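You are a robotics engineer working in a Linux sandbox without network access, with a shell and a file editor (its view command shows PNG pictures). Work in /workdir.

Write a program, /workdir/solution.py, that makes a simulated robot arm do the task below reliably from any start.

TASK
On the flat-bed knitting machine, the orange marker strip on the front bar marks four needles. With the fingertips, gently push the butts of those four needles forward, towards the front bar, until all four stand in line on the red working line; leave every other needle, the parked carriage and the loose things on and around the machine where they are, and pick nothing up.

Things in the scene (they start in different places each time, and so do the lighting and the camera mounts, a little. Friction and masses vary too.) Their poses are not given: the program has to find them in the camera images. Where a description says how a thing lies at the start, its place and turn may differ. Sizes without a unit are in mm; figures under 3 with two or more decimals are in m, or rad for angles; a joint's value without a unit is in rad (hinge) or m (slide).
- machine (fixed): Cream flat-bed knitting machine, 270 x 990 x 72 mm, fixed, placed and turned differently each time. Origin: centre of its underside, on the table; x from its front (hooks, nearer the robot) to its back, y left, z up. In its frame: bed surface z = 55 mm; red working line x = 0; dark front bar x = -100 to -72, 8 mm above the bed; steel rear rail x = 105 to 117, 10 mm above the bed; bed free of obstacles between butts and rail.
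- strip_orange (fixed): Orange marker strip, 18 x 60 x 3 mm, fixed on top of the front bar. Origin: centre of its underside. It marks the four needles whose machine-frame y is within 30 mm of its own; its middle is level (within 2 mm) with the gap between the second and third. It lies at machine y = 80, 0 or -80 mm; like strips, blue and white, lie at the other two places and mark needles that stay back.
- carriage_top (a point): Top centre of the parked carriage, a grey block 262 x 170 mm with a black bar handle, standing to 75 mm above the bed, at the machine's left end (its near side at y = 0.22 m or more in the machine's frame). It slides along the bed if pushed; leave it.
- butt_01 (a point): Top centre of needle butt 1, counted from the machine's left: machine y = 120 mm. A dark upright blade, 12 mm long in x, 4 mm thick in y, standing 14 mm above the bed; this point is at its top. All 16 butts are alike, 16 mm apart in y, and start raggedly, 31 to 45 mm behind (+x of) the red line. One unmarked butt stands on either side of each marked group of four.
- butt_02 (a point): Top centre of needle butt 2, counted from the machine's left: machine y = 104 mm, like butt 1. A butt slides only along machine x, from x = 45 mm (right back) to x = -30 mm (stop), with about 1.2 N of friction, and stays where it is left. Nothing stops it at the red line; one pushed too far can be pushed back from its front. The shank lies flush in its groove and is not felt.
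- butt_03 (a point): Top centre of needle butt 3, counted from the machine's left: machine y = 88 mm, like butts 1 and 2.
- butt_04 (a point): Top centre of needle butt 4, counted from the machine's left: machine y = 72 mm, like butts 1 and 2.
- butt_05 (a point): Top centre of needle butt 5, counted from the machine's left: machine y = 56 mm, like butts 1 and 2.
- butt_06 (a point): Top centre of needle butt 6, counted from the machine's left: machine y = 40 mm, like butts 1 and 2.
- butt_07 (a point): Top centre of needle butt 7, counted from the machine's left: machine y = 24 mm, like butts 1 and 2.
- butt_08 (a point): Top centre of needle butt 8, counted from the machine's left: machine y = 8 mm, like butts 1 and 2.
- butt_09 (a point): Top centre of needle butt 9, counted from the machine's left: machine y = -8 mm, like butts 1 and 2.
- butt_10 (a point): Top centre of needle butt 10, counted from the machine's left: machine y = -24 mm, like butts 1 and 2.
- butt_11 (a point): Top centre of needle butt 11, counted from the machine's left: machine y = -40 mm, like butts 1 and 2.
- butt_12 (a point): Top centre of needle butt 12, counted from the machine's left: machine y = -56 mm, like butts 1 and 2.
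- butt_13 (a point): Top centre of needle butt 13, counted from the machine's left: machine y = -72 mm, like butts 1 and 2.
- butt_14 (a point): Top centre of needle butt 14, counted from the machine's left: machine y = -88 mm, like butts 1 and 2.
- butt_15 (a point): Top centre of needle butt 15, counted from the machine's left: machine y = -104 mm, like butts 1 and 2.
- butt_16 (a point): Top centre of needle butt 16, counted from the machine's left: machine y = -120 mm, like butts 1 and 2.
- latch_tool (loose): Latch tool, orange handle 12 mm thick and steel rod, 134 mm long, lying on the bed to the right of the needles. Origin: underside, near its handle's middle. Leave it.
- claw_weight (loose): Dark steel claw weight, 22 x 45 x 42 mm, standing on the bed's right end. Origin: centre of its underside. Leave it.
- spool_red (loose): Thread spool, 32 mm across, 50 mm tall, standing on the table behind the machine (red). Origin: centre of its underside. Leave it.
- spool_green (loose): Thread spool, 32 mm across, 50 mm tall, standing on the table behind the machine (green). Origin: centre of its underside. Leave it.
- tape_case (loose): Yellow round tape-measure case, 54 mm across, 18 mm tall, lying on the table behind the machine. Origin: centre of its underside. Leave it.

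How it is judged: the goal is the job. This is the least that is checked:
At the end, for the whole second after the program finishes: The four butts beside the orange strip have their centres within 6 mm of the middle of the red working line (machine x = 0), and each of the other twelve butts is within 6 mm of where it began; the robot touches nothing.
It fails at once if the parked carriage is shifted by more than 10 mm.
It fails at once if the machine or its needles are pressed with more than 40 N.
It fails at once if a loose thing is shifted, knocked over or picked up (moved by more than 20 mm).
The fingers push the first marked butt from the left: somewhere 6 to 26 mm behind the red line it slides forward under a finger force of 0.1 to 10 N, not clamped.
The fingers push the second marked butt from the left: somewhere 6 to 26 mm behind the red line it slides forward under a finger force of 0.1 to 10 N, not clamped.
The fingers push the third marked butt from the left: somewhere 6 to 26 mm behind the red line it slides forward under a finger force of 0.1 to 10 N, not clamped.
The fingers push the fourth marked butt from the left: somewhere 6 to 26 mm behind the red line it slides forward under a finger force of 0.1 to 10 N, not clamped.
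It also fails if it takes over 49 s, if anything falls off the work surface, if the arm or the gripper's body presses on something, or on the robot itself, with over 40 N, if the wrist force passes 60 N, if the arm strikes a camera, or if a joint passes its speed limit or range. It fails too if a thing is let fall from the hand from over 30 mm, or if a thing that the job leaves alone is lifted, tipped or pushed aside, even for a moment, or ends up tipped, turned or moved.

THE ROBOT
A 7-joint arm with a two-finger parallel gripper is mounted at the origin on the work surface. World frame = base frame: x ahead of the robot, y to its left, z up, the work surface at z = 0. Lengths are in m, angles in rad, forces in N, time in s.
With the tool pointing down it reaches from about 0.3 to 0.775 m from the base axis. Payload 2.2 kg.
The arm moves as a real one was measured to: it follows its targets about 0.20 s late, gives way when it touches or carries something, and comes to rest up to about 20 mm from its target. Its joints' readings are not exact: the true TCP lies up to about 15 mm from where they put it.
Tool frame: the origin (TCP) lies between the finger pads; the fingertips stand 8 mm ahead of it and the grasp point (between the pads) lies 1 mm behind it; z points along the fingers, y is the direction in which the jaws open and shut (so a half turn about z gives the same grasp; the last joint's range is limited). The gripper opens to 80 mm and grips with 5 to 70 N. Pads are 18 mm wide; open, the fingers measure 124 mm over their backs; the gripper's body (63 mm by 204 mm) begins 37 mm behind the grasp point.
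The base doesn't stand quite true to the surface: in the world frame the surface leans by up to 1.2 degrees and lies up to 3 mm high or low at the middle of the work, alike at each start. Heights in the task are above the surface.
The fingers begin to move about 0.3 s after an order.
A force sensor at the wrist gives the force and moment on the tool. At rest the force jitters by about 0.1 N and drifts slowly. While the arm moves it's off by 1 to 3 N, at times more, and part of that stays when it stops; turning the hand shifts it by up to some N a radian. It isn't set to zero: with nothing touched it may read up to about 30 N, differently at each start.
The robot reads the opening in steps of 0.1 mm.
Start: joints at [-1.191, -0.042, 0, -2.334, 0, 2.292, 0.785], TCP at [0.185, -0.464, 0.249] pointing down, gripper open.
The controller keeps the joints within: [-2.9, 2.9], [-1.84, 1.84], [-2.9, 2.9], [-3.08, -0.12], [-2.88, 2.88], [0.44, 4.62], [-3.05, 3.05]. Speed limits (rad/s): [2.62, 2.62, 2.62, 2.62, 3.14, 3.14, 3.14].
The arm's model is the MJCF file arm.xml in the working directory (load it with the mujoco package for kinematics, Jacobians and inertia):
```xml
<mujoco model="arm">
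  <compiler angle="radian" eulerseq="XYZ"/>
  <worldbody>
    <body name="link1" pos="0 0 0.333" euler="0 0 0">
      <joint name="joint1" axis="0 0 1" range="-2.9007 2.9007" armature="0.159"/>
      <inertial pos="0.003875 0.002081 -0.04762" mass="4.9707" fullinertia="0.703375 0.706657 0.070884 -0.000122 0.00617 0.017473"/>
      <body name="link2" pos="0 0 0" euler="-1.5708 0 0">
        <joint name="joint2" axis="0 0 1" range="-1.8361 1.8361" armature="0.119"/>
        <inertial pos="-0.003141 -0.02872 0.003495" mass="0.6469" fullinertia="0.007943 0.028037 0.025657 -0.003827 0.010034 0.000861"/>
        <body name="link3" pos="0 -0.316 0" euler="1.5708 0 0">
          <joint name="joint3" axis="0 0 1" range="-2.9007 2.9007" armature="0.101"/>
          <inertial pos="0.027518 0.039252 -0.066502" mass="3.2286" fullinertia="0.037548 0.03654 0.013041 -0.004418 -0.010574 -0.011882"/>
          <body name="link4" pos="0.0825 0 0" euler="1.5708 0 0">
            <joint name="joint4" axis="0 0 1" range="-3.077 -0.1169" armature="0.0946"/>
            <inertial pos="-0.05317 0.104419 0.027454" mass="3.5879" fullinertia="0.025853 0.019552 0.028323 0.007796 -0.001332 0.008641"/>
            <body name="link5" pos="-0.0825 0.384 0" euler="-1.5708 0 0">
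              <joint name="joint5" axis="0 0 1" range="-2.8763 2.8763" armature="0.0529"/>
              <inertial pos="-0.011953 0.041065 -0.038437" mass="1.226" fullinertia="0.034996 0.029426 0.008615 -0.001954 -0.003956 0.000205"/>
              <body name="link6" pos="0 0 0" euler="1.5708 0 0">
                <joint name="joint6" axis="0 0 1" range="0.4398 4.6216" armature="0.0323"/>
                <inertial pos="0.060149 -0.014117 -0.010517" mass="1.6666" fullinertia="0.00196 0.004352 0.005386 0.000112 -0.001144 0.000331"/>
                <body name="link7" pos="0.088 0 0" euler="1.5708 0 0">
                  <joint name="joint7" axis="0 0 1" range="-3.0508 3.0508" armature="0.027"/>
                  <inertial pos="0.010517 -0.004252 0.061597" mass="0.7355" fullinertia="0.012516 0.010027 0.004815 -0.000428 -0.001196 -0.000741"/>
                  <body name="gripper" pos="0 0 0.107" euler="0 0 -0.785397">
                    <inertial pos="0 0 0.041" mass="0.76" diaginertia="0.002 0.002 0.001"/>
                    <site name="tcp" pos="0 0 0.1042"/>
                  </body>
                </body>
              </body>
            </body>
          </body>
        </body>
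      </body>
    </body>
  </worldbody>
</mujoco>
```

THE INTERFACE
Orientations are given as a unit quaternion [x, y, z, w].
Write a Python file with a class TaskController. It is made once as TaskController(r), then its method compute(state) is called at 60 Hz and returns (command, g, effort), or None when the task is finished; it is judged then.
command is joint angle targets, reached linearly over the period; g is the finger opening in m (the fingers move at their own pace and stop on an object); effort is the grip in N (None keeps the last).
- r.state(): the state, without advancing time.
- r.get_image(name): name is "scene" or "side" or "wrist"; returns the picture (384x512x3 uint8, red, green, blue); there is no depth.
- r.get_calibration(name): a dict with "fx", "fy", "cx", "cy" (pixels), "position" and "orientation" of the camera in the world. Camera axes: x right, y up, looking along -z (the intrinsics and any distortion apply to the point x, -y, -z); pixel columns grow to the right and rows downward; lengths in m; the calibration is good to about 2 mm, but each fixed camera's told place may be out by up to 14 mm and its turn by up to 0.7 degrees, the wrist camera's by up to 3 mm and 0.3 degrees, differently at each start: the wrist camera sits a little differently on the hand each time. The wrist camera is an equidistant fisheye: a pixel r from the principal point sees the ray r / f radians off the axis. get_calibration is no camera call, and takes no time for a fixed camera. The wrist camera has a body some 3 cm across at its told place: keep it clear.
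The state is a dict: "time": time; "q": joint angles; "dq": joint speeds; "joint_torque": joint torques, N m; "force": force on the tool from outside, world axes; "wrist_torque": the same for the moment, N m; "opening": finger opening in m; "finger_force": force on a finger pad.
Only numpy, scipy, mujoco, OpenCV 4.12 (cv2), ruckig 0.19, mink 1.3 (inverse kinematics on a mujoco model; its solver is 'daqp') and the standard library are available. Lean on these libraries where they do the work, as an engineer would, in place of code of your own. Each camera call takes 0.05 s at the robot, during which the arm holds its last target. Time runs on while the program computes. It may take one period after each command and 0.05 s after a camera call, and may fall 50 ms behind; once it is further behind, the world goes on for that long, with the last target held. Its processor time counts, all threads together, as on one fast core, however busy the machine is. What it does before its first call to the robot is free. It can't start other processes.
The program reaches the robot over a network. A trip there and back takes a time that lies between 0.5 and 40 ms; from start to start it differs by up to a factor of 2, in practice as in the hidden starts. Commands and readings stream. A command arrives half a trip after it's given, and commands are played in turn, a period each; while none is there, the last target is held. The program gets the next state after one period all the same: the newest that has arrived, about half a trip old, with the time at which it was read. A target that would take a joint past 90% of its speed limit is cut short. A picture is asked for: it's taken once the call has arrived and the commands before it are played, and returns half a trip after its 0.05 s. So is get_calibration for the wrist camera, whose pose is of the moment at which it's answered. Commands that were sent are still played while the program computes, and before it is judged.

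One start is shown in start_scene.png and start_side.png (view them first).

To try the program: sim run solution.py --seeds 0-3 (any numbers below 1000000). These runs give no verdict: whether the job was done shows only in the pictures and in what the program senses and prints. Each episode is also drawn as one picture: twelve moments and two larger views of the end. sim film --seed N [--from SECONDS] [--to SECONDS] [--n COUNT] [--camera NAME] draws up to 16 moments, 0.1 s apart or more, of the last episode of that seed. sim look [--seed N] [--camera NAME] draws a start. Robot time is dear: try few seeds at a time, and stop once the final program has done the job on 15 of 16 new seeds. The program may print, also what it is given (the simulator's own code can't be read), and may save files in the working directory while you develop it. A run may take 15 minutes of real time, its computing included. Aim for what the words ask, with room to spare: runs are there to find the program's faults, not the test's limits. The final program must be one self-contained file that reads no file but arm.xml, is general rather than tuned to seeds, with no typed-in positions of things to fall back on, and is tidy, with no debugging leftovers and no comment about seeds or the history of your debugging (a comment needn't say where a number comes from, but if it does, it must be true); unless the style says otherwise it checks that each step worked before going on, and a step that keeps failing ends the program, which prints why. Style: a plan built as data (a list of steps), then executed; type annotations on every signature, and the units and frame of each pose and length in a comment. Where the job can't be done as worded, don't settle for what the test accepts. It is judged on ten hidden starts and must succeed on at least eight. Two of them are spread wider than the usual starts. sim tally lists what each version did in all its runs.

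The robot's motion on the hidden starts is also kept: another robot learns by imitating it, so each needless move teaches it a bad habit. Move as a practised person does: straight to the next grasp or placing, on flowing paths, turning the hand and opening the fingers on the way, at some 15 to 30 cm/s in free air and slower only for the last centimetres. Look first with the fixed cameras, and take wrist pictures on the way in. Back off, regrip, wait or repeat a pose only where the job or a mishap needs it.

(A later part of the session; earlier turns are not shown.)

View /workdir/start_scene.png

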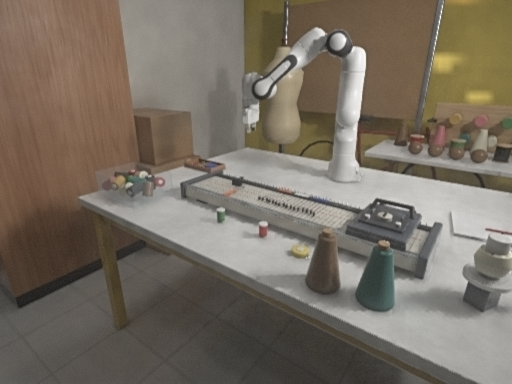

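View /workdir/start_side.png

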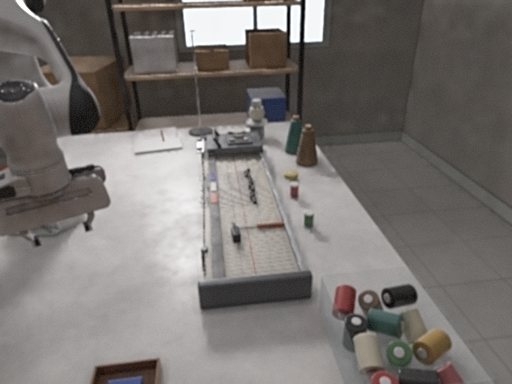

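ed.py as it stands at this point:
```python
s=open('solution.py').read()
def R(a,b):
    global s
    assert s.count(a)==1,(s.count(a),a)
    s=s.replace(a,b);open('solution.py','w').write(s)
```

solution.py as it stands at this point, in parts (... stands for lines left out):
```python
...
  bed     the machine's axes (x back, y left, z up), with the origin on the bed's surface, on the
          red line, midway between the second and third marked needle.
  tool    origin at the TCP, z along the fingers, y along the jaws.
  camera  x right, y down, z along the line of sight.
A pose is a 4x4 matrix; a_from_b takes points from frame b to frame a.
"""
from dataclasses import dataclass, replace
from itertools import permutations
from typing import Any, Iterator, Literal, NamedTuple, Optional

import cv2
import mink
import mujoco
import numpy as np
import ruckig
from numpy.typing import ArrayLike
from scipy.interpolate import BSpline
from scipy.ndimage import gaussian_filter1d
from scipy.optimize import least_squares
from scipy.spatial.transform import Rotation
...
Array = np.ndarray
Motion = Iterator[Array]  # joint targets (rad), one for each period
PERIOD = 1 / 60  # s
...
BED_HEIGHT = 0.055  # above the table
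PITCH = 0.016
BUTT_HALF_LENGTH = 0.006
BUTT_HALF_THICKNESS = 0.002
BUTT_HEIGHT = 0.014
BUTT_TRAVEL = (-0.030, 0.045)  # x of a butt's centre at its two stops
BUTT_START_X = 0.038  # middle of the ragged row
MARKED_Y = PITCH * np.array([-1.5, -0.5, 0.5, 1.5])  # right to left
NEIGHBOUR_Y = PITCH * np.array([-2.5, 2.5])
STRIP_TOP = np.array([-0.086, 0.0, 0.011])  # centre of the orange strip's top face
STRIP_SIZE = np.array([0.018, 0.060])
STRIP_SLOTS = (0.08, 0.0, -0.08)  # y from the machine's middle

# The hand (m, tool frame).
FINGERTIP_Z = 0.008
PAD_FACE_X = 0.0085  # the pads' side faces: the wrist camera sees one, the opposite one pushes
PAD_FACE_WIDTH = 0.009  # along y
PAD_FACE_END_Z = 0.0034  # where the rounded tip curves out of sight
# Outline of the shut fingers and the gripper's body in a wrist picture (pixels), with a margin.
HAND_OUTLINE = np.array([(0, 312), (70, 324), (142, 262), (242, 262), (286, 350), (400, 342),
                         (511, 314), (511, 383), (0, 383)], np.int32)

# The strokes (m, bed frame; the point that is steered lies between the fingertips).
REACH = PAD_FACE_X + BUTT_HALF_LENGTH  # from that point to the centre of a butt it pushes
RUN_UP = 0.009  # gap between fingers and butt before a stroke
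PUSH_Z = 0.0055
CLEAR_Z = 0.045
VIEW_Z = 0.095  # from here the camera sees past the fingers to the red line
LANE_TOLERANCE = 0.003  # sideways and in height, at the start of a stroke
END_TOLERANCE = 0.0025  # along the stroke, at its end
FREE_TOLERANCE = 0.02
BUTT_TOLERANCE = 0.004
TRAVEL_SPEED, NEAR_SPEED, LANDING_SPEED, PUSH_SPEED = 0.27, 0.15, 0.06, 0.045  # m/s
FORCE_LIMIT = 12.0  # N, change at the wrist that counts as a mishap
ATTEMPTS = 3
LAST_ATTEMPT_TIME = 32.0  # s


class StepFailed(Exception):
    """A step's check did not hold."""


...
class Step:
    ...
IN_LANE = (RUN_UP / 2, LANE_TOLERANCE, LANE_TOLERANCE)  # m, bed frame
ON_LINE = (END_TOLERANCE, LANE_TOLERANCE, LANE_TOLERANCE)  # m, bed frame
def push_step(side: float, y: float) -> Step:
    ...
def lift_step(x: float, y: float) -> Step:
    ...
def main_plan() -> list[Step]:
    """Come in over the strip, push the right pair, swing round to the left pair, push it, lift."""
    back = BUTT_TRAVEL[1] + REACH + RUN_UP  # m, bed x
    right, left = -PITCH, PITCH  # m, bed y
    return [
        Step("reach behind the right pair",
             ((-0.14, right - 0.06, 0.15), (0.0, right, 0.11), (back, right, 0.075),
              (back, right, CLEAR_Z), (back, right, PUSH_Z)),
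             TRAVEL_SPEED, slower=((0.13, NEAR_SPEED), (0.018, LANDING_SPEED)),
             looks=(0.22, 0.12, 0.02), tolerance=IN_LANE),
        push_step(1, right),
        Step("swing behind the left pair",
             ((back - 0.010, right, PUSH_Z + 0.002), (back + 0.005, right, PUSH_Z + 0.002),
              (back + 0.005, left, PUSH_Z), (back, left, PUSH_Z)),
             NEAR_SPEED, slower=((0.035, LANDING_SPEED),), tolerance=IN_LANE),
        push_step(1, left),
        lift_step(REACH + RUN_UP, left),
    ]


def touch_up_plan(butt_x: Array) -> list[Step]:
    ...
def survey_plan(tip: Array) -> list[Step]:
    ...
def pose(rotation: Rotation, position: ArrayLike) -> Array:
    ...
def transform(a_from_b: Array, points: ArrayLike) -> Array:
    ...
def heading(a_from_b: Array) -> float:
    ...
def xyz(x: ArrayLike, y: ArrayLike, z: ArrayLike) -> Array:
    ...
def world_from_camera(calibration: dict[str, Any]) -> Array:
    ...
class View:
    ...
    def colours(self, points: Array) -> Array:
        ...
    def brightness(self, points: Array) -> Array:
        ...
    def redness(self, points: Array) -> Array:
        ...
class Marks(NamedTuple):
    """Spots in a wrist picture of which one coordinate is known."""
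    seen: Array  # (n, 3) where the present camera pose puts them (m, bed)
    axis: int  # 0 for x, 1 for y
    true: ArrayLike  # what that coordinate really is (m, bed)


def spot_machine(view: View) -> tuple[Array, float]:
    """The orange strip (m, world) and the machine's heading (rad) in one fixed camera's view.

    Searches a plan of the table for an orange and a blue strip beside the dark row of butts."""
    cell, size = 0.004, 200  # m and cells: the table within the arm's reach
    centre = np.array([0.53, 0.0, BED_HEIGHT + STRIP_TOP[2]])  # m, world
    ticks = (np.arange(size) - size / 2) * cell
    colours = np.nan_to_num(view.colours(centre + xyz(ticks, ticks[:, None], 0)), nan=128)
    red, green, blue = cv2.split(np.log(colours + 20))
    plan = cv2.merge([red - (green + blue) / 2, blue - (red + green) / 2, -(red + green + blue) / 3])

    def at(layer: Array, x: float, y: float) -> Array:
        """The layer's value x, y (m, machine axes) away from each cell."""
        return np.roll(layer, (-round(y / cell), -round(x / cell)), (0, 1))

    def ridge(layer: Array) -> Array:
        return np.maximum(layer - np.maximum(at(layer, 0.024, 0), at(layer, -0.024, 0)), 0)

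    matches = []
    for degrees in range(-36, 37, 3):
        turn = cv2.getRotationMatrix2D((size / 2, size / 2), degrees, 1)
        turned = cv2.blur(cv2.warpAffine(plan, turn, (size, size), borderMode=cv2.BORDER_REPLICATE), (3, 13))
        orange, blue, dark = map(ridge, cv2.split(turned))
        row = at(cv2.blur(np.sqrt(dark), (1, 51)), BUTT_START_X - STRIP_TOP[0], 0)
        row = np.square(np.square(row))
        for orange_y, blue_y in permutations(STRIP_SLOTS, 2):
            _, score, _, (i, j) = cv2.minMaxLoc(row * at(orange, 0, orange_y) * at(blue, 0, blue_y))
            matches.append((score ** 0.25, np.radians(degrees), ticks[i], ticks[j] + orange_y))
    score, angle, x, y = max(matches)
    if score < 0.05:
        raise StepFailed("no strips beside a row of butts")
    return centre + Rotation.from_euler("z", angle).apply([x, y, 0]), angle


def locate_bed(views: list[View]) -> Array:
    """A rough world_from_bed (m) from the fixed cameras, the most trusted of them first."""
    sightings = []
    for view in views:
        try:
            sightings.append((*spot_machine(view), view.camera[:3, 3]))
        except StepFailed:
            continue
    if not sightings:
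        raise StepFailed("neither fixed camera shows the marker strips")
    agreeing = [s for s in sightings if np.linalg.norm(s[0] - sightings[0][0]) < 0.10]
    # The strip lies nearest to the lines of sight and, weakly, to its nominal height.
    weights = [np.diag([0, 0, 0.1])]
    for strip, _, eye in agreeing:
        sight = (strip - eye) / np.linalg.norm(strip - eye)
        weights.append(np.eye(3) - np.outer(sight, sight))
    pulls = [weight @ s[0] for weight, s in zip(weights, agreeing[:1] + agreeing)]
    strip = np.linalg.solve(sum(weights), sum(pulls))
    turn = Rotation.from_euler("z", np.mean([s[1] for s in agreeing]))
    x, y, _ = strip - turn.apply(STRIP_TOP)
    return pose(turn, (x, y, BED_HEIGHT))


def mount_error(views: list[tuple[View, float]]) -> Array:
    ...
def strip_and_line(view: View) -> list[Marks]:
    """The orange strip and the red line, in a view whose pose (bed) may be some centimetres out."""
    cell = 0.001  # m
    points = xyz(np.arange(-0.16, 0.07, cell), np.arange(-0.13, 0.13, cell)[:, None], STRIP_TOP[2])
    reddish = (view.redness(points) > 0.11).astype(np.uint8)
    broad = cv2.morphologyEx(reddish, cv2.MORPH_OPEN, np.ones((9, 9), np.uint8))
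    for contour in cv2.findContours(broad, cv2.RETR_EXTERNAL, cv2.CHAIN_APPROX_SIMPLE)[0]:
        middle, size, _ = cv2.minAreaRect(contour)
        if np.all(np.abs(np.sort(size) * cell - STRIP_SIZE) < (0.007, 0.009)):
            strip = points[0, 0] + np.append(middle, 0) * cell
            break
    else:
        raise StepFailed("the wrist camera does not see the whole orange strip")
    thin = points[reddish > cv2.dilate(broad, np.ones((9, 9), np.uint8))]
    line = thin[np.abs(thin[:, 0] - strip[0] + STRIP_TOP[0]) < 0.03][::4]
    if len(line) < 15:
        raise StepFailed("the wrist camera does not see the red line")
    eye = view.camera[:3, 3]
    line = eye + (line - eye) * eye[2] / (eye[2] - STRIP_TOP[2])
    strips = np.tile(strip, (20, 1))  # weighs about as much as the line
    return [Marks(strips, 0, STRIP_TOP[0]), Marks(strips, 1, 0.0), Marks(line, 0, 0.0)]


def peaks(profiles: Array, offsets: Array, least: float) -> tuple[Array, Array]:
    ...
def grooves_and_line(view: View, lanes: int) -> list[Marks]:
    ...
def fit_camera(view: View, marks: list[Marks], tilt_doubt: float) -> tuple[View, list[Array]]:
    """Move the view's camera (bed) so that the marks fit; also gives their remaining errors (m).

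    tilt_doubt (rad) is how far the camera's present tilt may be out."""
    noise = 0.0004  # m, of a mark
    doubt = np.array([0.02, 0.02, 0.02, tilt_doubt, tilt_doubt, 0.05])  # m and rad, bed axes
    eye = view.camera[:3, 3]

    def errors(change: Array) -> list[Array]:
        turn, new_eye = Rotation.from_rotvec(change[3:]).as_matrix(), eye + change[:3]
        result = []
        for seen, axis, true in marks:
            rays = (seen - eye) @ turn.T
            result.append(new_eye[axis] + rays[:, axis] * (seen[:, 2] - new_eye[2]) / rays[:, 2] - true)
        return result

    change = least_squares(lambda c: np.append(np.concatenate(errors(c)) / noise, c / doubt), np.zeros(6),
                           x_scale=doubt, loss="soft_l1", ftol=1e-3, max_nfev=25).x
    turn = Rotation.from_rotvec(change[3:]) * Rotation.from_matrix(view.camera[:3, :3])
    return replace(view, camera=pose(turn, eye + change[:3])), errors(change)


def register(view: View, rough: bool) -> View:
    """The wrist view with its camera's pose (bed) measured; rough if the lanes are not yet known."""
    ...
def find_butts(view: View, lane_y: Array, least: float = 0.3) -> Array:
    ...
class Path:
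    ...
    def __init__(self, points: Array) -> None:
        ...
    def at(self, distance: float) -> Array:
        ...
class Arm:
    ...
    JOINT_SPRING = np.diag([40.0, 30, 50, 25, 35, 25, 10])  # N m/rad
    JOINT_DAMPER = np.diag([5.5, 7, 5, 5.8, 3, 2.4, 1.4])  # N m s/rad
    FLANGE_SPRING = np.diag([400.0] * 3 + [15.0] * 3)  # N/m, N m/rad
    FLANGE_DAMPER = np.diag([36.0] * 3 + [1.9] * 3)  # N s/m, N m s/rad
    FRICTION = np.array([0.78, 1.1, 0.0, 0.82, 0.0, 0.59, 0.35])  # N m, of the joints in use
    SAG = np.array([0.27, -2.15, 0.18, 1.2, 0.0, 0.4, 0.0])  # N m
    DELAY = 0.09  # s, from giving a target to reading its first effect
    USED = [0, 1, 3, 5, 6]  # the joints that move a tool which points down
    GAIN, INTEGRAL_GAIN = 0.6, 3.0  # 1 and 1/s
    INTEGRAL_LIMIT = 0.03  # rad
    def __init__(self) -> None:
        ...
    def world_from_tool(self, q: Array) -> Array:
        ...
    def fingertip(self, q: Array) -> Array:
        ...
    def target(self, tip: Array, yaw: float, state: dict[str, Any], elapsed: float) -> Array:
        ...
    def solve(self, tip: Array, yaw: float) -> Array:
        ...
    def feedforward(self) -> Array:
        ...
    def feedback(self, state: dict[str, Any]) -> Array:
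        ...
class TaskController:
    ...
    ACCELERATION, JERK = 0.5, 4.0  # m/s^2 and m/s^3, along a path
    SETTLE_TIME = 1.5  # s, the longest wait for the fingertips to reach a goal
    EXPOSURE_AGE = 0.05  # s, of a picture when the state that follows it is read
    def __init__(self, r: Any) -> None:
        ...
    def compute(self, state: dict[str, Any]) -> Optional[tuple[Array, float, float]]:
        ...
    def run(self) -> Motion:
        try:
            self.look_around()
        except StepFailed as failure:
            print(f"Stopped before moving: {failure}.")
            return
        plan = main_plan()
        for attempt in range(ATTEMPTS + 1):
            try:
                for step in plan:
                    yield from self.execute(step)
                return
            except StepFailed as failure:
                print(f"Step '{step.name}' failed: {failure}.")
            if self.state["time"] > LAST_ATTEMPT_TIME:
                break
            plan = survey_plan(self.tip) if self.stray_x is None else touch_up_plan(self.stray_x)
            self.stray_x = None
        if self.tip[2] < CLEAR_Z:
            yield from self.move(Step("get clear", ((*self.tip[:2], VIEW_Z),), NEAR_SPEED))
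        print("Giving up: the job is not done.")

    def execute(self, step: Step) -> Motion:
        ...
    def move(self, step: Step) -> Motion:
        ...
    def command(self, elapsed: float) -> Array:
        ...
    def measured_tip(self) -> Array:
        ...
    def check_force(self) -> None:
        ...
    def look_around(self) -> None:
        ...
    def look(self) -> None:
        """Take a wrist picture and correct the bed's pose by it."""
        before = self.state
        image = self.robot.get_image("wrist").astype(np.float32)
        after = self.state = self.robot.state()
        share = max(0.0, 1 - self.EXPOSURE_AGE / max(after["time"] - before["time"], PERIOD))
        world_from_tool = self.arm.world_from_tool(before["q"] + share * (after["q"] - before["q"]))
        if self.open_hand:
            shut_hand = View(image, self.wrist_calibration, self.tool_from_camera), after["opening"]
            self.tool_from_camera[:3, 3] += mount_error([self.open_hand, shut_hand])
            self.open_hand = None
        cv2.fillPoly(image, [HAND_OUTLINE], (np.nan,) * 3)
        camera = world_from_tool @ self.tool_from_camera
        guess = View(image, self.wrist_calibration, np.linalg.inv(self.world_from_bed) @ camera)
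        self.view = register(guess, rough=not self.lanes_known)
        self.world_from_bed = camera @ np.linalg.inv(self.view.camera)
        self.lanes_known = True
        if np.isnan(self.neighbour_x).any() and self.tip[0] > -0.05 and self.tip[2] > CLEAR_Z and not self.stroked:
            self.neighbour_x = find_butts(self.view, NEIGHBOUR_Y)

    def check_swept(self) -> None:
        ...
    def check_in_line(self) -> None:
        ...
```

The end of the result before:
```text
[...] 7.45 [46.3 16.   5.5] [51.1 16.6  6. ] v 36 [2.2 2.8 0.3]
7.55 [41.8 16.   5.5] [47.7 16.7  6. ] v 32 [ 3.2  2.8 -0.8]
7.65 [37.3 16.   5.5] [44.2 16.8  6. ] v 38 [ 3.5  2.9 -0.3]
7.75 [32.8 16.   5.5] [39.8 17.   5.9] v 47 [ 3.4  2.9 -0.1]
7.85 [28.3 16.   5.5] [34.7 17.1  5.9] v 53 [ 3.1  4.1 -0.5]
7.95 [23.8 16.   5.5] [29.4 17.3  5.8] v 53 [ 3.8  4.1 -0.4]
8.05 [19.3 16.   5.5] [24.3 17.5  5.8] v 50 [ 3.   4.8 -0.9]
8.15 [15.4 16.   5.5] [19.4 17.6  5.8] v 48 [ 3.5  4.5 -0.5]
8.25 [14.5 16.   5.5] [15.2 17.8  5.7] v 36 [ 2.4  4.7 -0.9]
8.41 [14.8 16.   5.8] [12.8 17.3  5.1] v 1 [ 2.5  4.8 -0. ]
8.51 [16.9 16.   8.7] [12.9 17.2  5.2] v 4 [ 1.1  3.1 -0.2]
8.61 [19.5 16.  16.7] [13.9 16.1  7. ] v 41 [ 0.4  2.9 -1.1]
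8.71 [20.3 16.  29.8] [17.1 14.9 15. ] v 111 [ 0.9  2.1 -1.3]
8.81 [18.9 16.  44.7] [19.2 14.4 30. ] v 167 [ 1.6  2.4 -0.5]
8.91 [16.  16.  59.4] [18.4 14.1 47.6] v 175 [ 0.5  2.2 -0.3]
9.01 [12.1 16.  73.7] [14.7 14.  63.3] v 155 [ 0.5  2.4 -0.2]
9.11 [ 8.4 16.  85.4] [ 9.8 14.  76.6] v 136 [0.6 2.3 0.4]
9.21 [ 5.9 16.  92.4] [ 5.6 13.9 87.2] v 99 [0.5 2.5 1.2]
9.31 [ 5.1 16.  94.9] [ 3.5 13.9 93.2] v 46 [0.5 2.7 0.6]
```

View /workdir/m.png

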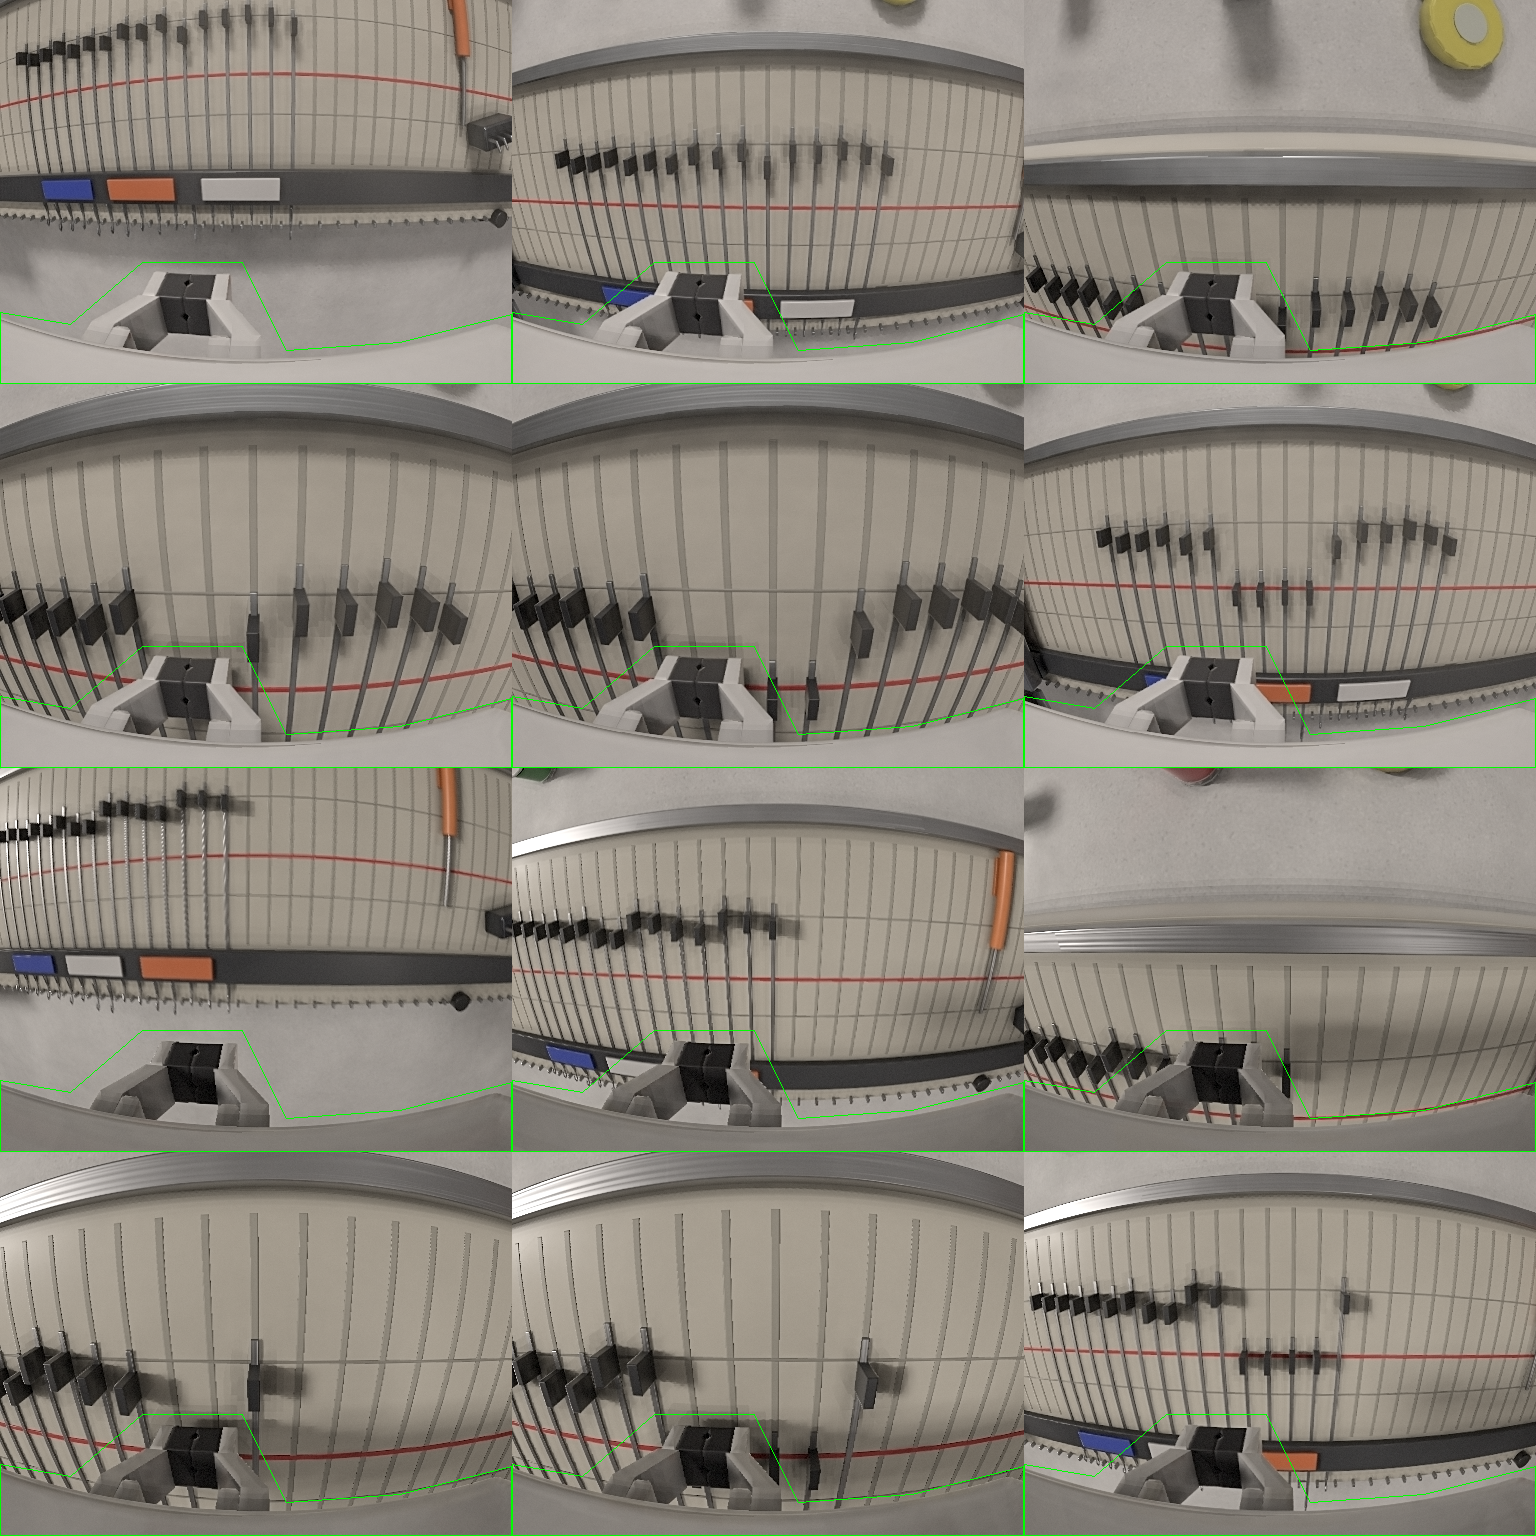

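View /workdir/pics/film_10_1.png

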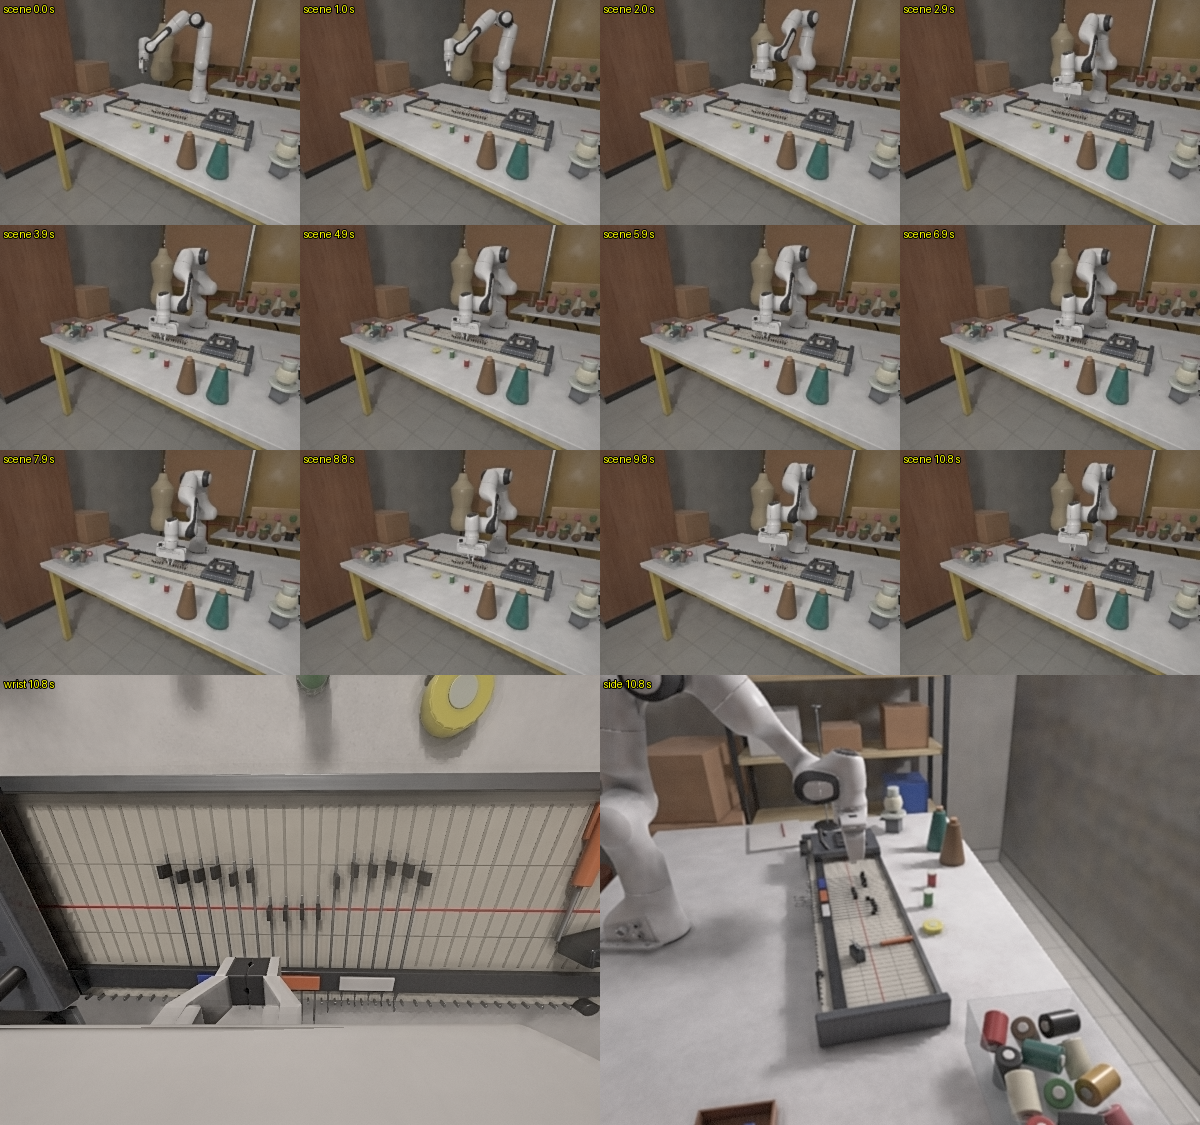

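```bash
cd /workdir; cat > skew.py <<'E'
import pickle,glob
from solution import *
np.set_printoptions(precision=2,suppress=True)
for f in sorted(glob.glob('data/r*.pkl')):
    log,looks,pics,cal,M=pickle.load(open(f,'rb'))
    if len(looks)<5: continue
    L=looks[1:];tipc=transform(np.linalg.inv(M),(0,0,FINGERTIP_Z))
    B=np.array([transform(l[3],tipc) for l in L]);W=np.array([transform(l[2],b) for l,b in zip(L,B)])
    Rm,res=Rotation.align_vectors(W-W.mean(0),B-B.mean(0));Rc=Rotation.from_matrix([l[2][:3,:3] for l in L]).mean()
    print(f,W.mean(0),'motion',Rm.as_euler('xyz',degrees=True),'skew',(Rc.inv()*Rm).as_rotvec(degrees=True),'res mm %.1f'%(res*1e3))
E
python skew.py
```

```bash
cd /workdir; mkdir -p looks; for s in $(seq 10 39); do for c in side scene; do p=$(sim look --seed $s --camera $c | sed 's/.*: //'); cp $p looks/${s}_$c.png; done; done
cat > t_c.py <<'E'
import pickle
import solution,re
src=open('solution.py').read().replace("    if score < 0.05:","    print('%.2f'%score,end=' ')\n    if 0:");exec(src)
D=pickle.load(open('data/g1533228.pkl','rb'));D2=pickle.load(open('data/g1522849.pkl','rb'))
T=[]
for s in range(10,40):
    for n,c in(('side',D2['side'][1]),('scene',D['scene'][1])):
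        im=cv2.imread(f'looks/{s}_{n}.png');v=View(im[...,::-1].astype('f4'),c,world_from_camera(c),False)
        p,a=spot_machine(v);q=transform(np.linalg.inv(v.camera),p);u,w=c['fx']*q[0]/q[2]+c['cx'],c['fy']*q[1]/q[2]+c['cy']
        print(p[:2].round(2),round(np.degrees(a)),end=' | ')
        t=cv2.resize(cv2.getRectSubPix(im,(70,70),(u,w)),None,fx=2,fy=2);cv2.circle(t,(70,70),14,(0,255,0));T.append(t)
    print(s)
cv2.imwrite('m.png',np.vstack([np.hstack(T[i:i+10]) for i in range(0,60,10)]))
E
python t_c.py
```

View /workdir/m.png

```text
data/r1522849.pkl [0.55 0.01 0.1 ] motion [ 0.2  -0.4   3.41] skew [ 1.53  0.06 -1.7 ] res mm 0.9
data/r1533228.pkl [ 0.54 -0.08  0.1 ] motion [ 0.1  -0.43  1.18] skew [ 1.69  0.17 -1.61] res mm 1.0
data/r1535046.pkl [ 0.57 -0.07  0.1 ] motion [-0.02 -0.45  0.96] skew [ 1.42  0.03 -1.52] res mm 0.9
```

```text
0.18 [0.52 0.08] 3 | 0.17 [0.55 0.11] 3 | 10
0.29 [ 0.42 -0.17] -12 | 0.20 [ 0.45 -0.15] -9 | 11
0.46 [0.42 0.1 ] -6 | 0.08 [0.53 0.17] -12 | 12
0.39 [0.52 0.06] -6 | 0.19 [0.59 0.12] -6 | 13
0.36 [ 0.54 -0.03] 6 | 0.11 [0.58 0.03] 3 | 14
0.47 [0.46 0.03] -6 | 0.15 [0.53 0.06] -9 | 15
0.51 [0.47 0.11] -6 | 0.15 [0.51 0.13] -3 | 16
0.38 [ 0.42 -0.15] -3 | 0.20 [ 0.49 -0.15] -3 | 17
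0.46 [ 0.44 -0.07] -6 | 0.18 [ 0.51 -0.03] -6 | 18
0.36 [0.52 0.  ] -12 | 0.14 [0.58 0.08] -9 | 19
0.33 [ 0.47 -0.1 ] 0 | 0.24 [ 0.5  -0.03] 0 | 20
0.36 [ 0.4  -0.17] -9 | 0.25 [ 0.44 -0.13] -6 | 21
0.31 [ 0.46 -0.08] 0 | 0.08 [0.54 0.04] 0 | 22
0.35 [ 0.5  -0.05] -9 | 0.07 [0.59 0.01] 0 | 23
0.31 [0.44 0.05] -6 | 0.12 [0.8  0.27] 3 | 24
0.43 [0.43 0.01] 0 | 0.12 [0.53 0.04] -6 | 25
0.38 [ 0.45 -0.05] 9 | 0.11 [0.55 0.04] 6 | 26
0.21 [0.45 0.08] -3 | 0.17 [0.82 0.27] -3 | 27
0.25 [0.46 0.04] 3 | 0.07 [0.55 0.08] 0 | 28
0.27 [ 0.4  -0.18] -6 | 0.16 [0.82 0.29] -3 | 29
0.44 [0.43 0.04] 0 | 0.09 [0.56 0.14] -9 | 30
0.40 [ 0.42 -0.17] -3 | 0.16 [ 0.47 -0.15] 3 | 31
0.33 [ 0.49 -0.05] -6 | 0.21 [0.5  0.01] -3 | 32
0.29 [ 0.49 -0.01] -6 | 0.17 [0.55 0.03] 0 | 33
0.33 [0.45 0.02] 0 | 0.16 [0.46 0.02] 0 | 34
0.36 [0.46 0.06] 6 | 0.14 [0.54 0.11] 3 | 35
0.31 [ 0.47 -0.06] -3 | 0.13 [0.82 0.25] -3 | 36
0.35 [0.56 0.  ] 0 | 0.11 [0.63 0.05] 3 | 37
0.45 [0.43 0.03] -3 | 0.17 [0.46 0.05] 0 | 38
0.26 [ 0.49 -0.08] -3 | 0.14 [ 0.57 -0.01] -3 | 39
```

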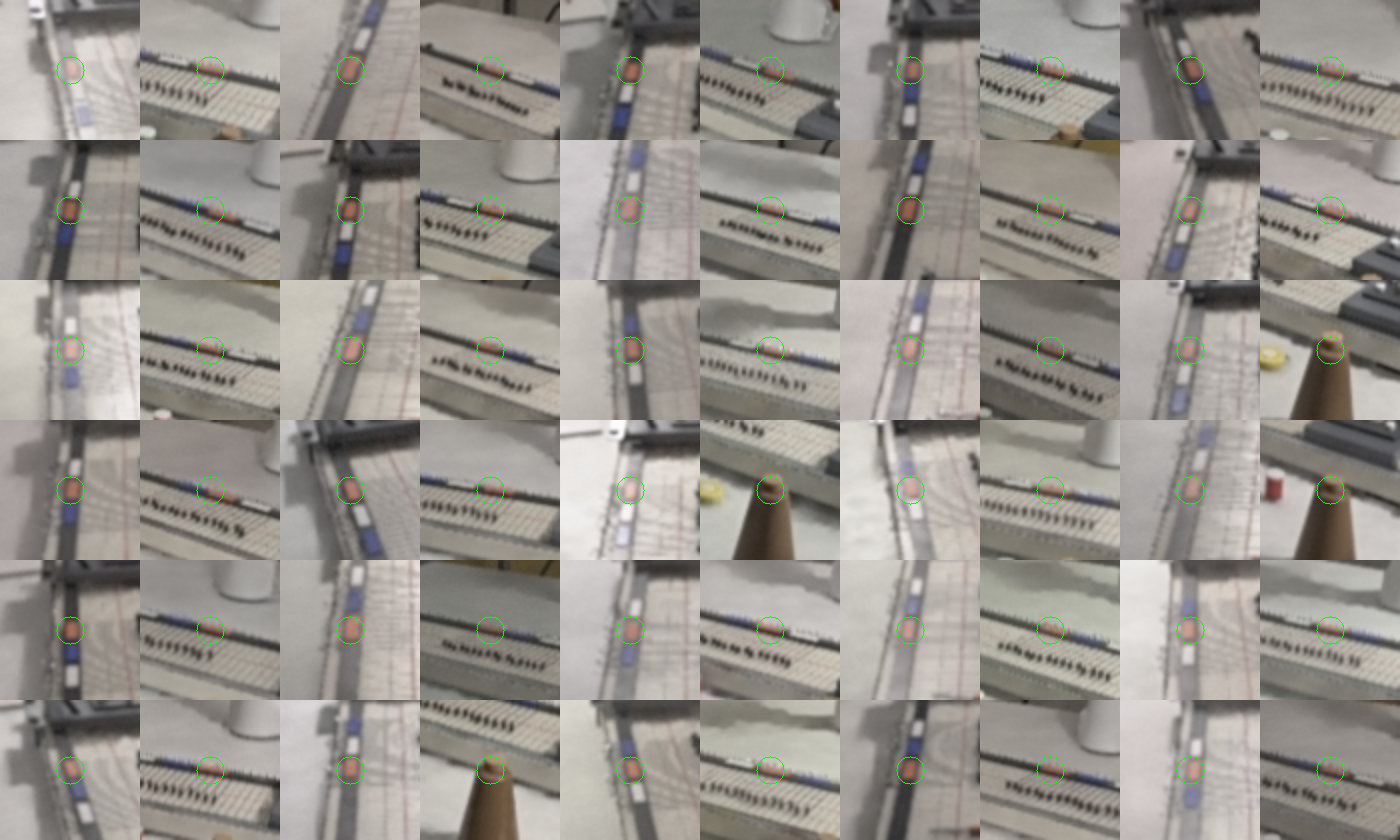

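```bash
cd /workdir; python - <<'E'
from ed import R
R("looks=(0.22, 0.12, 0.02)","looks=(0.22, 0.12)")
R("REACH = PAD_FACE_X","REACH = PAD_HALF_WIDTH")
R("PAD_FACE_X = 0.0085  # the pads' side faces: the wrist camera sees one, the opposite one pushes","PAD_HALF_WIDTH = 0.009  # along x\nPAD_FACE_X = 0.0085  # the pad's dark face towards the wrist camera")
R("# Outline of the shut","""# The hand is turned against its joint readings by this rotation vector (rad, tool), as measured by
# comparing its travel in wrist pictures with its travel by the readings.
HAND_SKEW = np.radians([1.5, -0.1, 1.6])
# Outline of the shut""")
R("        camera = world_from_tool @ self.tool_from_camera\n","        camera = world_from_tool @ pose(Rotation.from_rotvec(HAND_SKEW), np.zeros(3)) @ self.tool_from_camera\n")
R("PUSH_Z = 0.0055","PUSH_Z = 0.0058")
R('''def spot_machine(view: View) -> tuple[Array, float]:
    """The orange strip (m, world) and the machine's heading (rad) in one fixed camera's view.

    Searches a plan of the table for an orange and a blue strip beside the dark row of butts."""''','''class Sighting(NamedTuple):
    """The machine as one fixed camera sees it."""
    score: float
    strip: Array  # top centre of the orange strip (m, world)
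    heading: float  # of the machine (rad, world)
    eye: Array  # the camera (m, world)


def spot_machine(view: View) -> Sighting:
    """Search a fixed view (world) for an orange and a blue strip beside the dark row of butts."""''')
R('''    colours = np.nan_to_num(view.colours(centre + xyz(ticks, ticks[:, None], 0)), nan=128)
''','''    points = centre + xyz(ticks, ticks[:, None], 0)
    colours = np.nan_to_num(view.colours(points), nan=128)
''')
R('''-(red + green + blue) / 3])
''','''-(red + green + blue) / 3])
    plan[np.hypot(points[..., 0], points[..., 1]) > STRIP_RANGE, 0] = 0
''')
R("STRIP_SLOTS = (0.08, 0.0, -0.08)  # y from the machine's middle\n","STRIP_SLOTS = (0.08, 0.0, -0.08)  # y from the machine's middle\nSTRIP_RANGE = 0.70  # from the robot's base; the butts of a strip further off would be out of reach\n")
R('''    if score < 0.05:
        raise StepFailed("no strips beside a row of butts")
    return centre + Rotation.from_euler("z", angle).apply([x, y, 0]), angle
''','''    return Sighting(score, centre + Rotation.from_euler("z", angle).apply([x, y, 0]), angle, view.camera[:3, 3])
''')
import ed
s=ed.s
R(s[s.index('    """A rough world_from_bed'):s.index('    x, y, _ = strip - turn')],'''    """A rough world_from_bed (m) from the fixed cameras; where they disagree, from the clearer one."""
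    sightings = [sighting for sighting in map(spot_machine, views) if sighting.score > 0.05]
    if not sightings:
        raise StepFailed("neither fixed camera shows the marker strips")
    best = max(sightings, key=attrgetter("score"))
    agreeing = [sighting for sighting in sightings if np.linalg.norm(sighting.strip - best.strip) < 0.10]
    # The strip lies nearest to the lines of sight and, weakly, to its nominal height.
    weight = np.diag([0, 0, 0.1])
    pull = weight @ best.strip
    for sighting in agreeing:
        sight = sighting.strip - sighting.eye
        across = np.eye(3) - np.outer(sight, sight) / (sight @ sight)
        weight, pull = weight + across, pull + across @ sighting.strip
    strip = np.linalg.solve(weight, pull)
    turn = Rotation.from_euler("z", np.average([s.heading for s in agreeing], weights=[s.score for s in agreeing]))
''')
R("from itertools import permutations\n","from itertools import permutations\nfrom operator import attrgetter\n")
R('''    reddish = (view.redness(points) > 0.11).astype(np.uint8)
''','''    redness = view.redness(points)
    redness = np.nan_to_num(redness - np.nanmedian(redness))
    strip_redness = cv2.erode(redness, np.ones((9, 9), np.uint8)).max()  # glare makes it paler
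    reddish = (redness > np.clip(0.4 * strip_redness, 0.03, 0.09)).astype(np.uint8)
''')
R('''    change = least_squares(lambda c: np.append(np.concatenate(errors(c)) / noise, c / doubt), np.zeros(6),
                           x_scale=doubt, loss="soft_l1", ftol=1e-3, max_nfev=25).x
''','''    def residuals(change: Array) -> Array:
        return np.append(np.concatenate(errors(change)) / noise, change / doubt)

    change = least_squares(residuals, np.zeros(6), x_scale=doubt, loss="soft_l1", ftol=1e-3, max_nfev=25).x
''')
R('''            plan = survey_plan(self.tip) if self.stray_x is None else touch_up_plan(self.stray_x)
            self.stray_x = None
''','''            if self.stray_x is None:
                plan, self.lanes_known = survey_plan(self.tip), False
            else:
                plan, self.stray_x = touch_up_plan(self.stray_x), None
''')
R("for attempt in range(ATTEMPTS + 1):","for _ in range(MOST_PLANS):")
R("ATTEMPTS = 3\nLAST_ATTEMPT_TIME = 32.0  # s","MOST_PLANS = 5  # the main plan and those that follow a failed step\nLAST_PLAN_TIME = 30.0  # s; no new plan is begun after this")
R("> LAST_ATTEMPT_TIME","> LAST_PLAN_TIME")
E
cat solution.py wrap.txt > dev.py; sim run dev.py --seeds 10,27
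cp dev.py fault.py; cat >> fault.py <<'E'
_mp=main_plan
def main_plan():
    p=_mp(); p[1]=replace(p[1],path=((REACH-.010,-PITCH,PUSH_Z),)); p[3]=replace(p[3],path=((REACH+.008,PITCH,PUSH_Z),)); return p
E
sim run fault.py --seeds 0; python skew.py
```

```text
seed 10: ran (11.31 s, 0.05 s of it while the program computed)
  peaks (forces smoothed over 0.04 s; joint_speed as a share of its limit): {'wrist_N': 3.07, 'joint_speed': 0.3}
  printed:
    coarse [603.6 123.2  55. ] 4.6
    look 2.88 0.058 [-77.3 -32.1 125.2] [611.  100.6  58.7] [ 0.04 -0.58  5.15]
    look 3.41 0.058 [ 16.1 -22.4 101.4] [610.6 100.9  58.1] [-0.16 -0.74  5.07]
    look 6.02 0.058 [ 14.7 -16.7   6.1] [610.2 101.2  57.8] [ 0.02 -0.68  5.31]
    look 8.84 0.058 [14.5 15.   6.1] [610.1 101.5  57.6] [ 0.05 -0.78  5.33]
    look 9.95 0.058 [ 2.9 17.  93.9] [610.7 101.1  58. ] [-0.06 -0.89  5.1 ]
    Done: the marked butts stand [-0.5  0.  -0.7  0. ] mm from the line; their neighbours moved 0.8 mm at most.
    id 1519514 mount [ 1.7  0.6 -2.6] minx 14.5 minz 4.1 dy 1.2
seed 27: ran (11.09 s)
  peaks (forces smoothed over 0.04 s; joint_speed as a share of its limit): {'wrist_N': 3.39, 'joint_speed': 0.32}
  printed:
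    coarse [523.8  99.1  55. ] -4.4
    look 2.67 0.067 [-75.8 -53.1 129.1] [529.1  94.   56.8] [ 0.3  -0.94 -3.78]
    look 3.16 0.058 [ 16.9 -19.4  98.2] [527.2  93.   56.4] [-0.08 -0.8  -3.64]
    look 5.78 0.058 [ 15.4 -15.7   6.8] [526.4  93.9  55.9] [ 0.   -0.68 -3.39]
    look 8.61 0.067 [14.1 15.9  5.5] [526.5  94.1  55.8] [ 0.02 -0.68 -3.38]
    look 9.72 0.067 [ 2.9 16.  94.2] [527.3  93.5  56.4] [-0.05 -0.76 -3.63]
    Done: the marked butts stand [-0.2  0.3 -1.  -0.2] mm from the line; their neighbours moved 0.3 mm at most.
    id 1537920 mount [-0.4 -2.8 -1.5] minx 14.1 minz 4.5 dy 2.7
seed 10 drawn, picture: /workdir/pics/film_12_10.png
seed 27 drawn, picture: /workdir/pics/film_12_27.png
2 run
seed 0: ran (15.95 s)
  peaks (forces smoothed over 0.04 s; joint_speed as a share of its limit): {'wrist_N': 3.57, 'joint_speed': 0.39}
  printed:
    coarse [571.6 -94.8  55. ] -9.0
    look 2.20 0.058 [-85.1 -41.4 127.4] [ 581.6 -111.6   58.5] [ 0.36 -0.53 -9.49]
    look 2.67 0.058 [ 17.2 -20.8  97.3] [ 581.3 -111.2   58.6] [ 0.02 -0.83 -9.42]
    look 5.53 0.058 [  4.  -15.9   6. ] [ 581.7 -110.9   58.5] [ 0.26 -0.64 -9.24]
    look 8.26 0.058 [22.2 15.9  5.9] [ 582.3 -110.9   58.9] [ 0.07 -0.17 -9.14]
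    look 9.37 0.058 [ 4.7 16.2 94.1] [ 581.7 -111.    58.5] [ 0.06 -0.79 -9.37]
    Step 'lift off and inspect' failed: the marked butts stand [-11.5 -10.7   7.5   8.8] mm from the line.
    look 13.47 0.058 [16.8 15.4  4.5] [ 582.  -110.8   58.6] [ 0.19 -0.45 -9.18]
    look 14.58 0.067 [ 4.4 15.9 94.4] [ 581.6 -111.    58.5] [ 0.08 -0.76 -9.37]
    Done: the marked butts stand [-2.7 -2.2  2.3  3.3] mm from the line; their neighbours moved 0.8 mm at most.
    id 1516380 mount [ 1.5 -2.2 -0.2] minx -35.8 minz 4.2 dy 2.1
seed 0 drawn, picture: /workdir/pics/film_13_0.png
1 run
data/r1516380.pkl [ 0.59 -0.11  0.11] motion [ 0.29 -1.04 -9.92] skew [ 0.17 -0.43 -0.64] res mm 0.5
data/r1519514.pkl [0.62 0.1  0.11] motion [ 0.03 -0.52  5.37] skew [0.07 0.25 0.17] res mm 0.5
data/r1522849.pkl [0.55 0.01 0.1 ] motion [ 0.2  -0.4   3.41] skew [ 1.53  0.06 -1.7 ] res mm 0.9
data/r1533228.pkl [ 0.54 -0.08  0.1 ] motion [ 0.1  -0.43  1.18] skew [ 1.69  0.17 -1.61] res mm 1.0
data/r1535046.pkl [ 0.57 -0.07  0.1 ] motion [-0.02 -0.45  0.96] skew [ 1.42  0.03 -1.52] res mm 0.9
data/r1537920.pkl [0.54 0.09 0.11] motion [ 0.36 -0.23 -3.93] skew [ 0.38  0.5  -0.42] res mm 0.7
```

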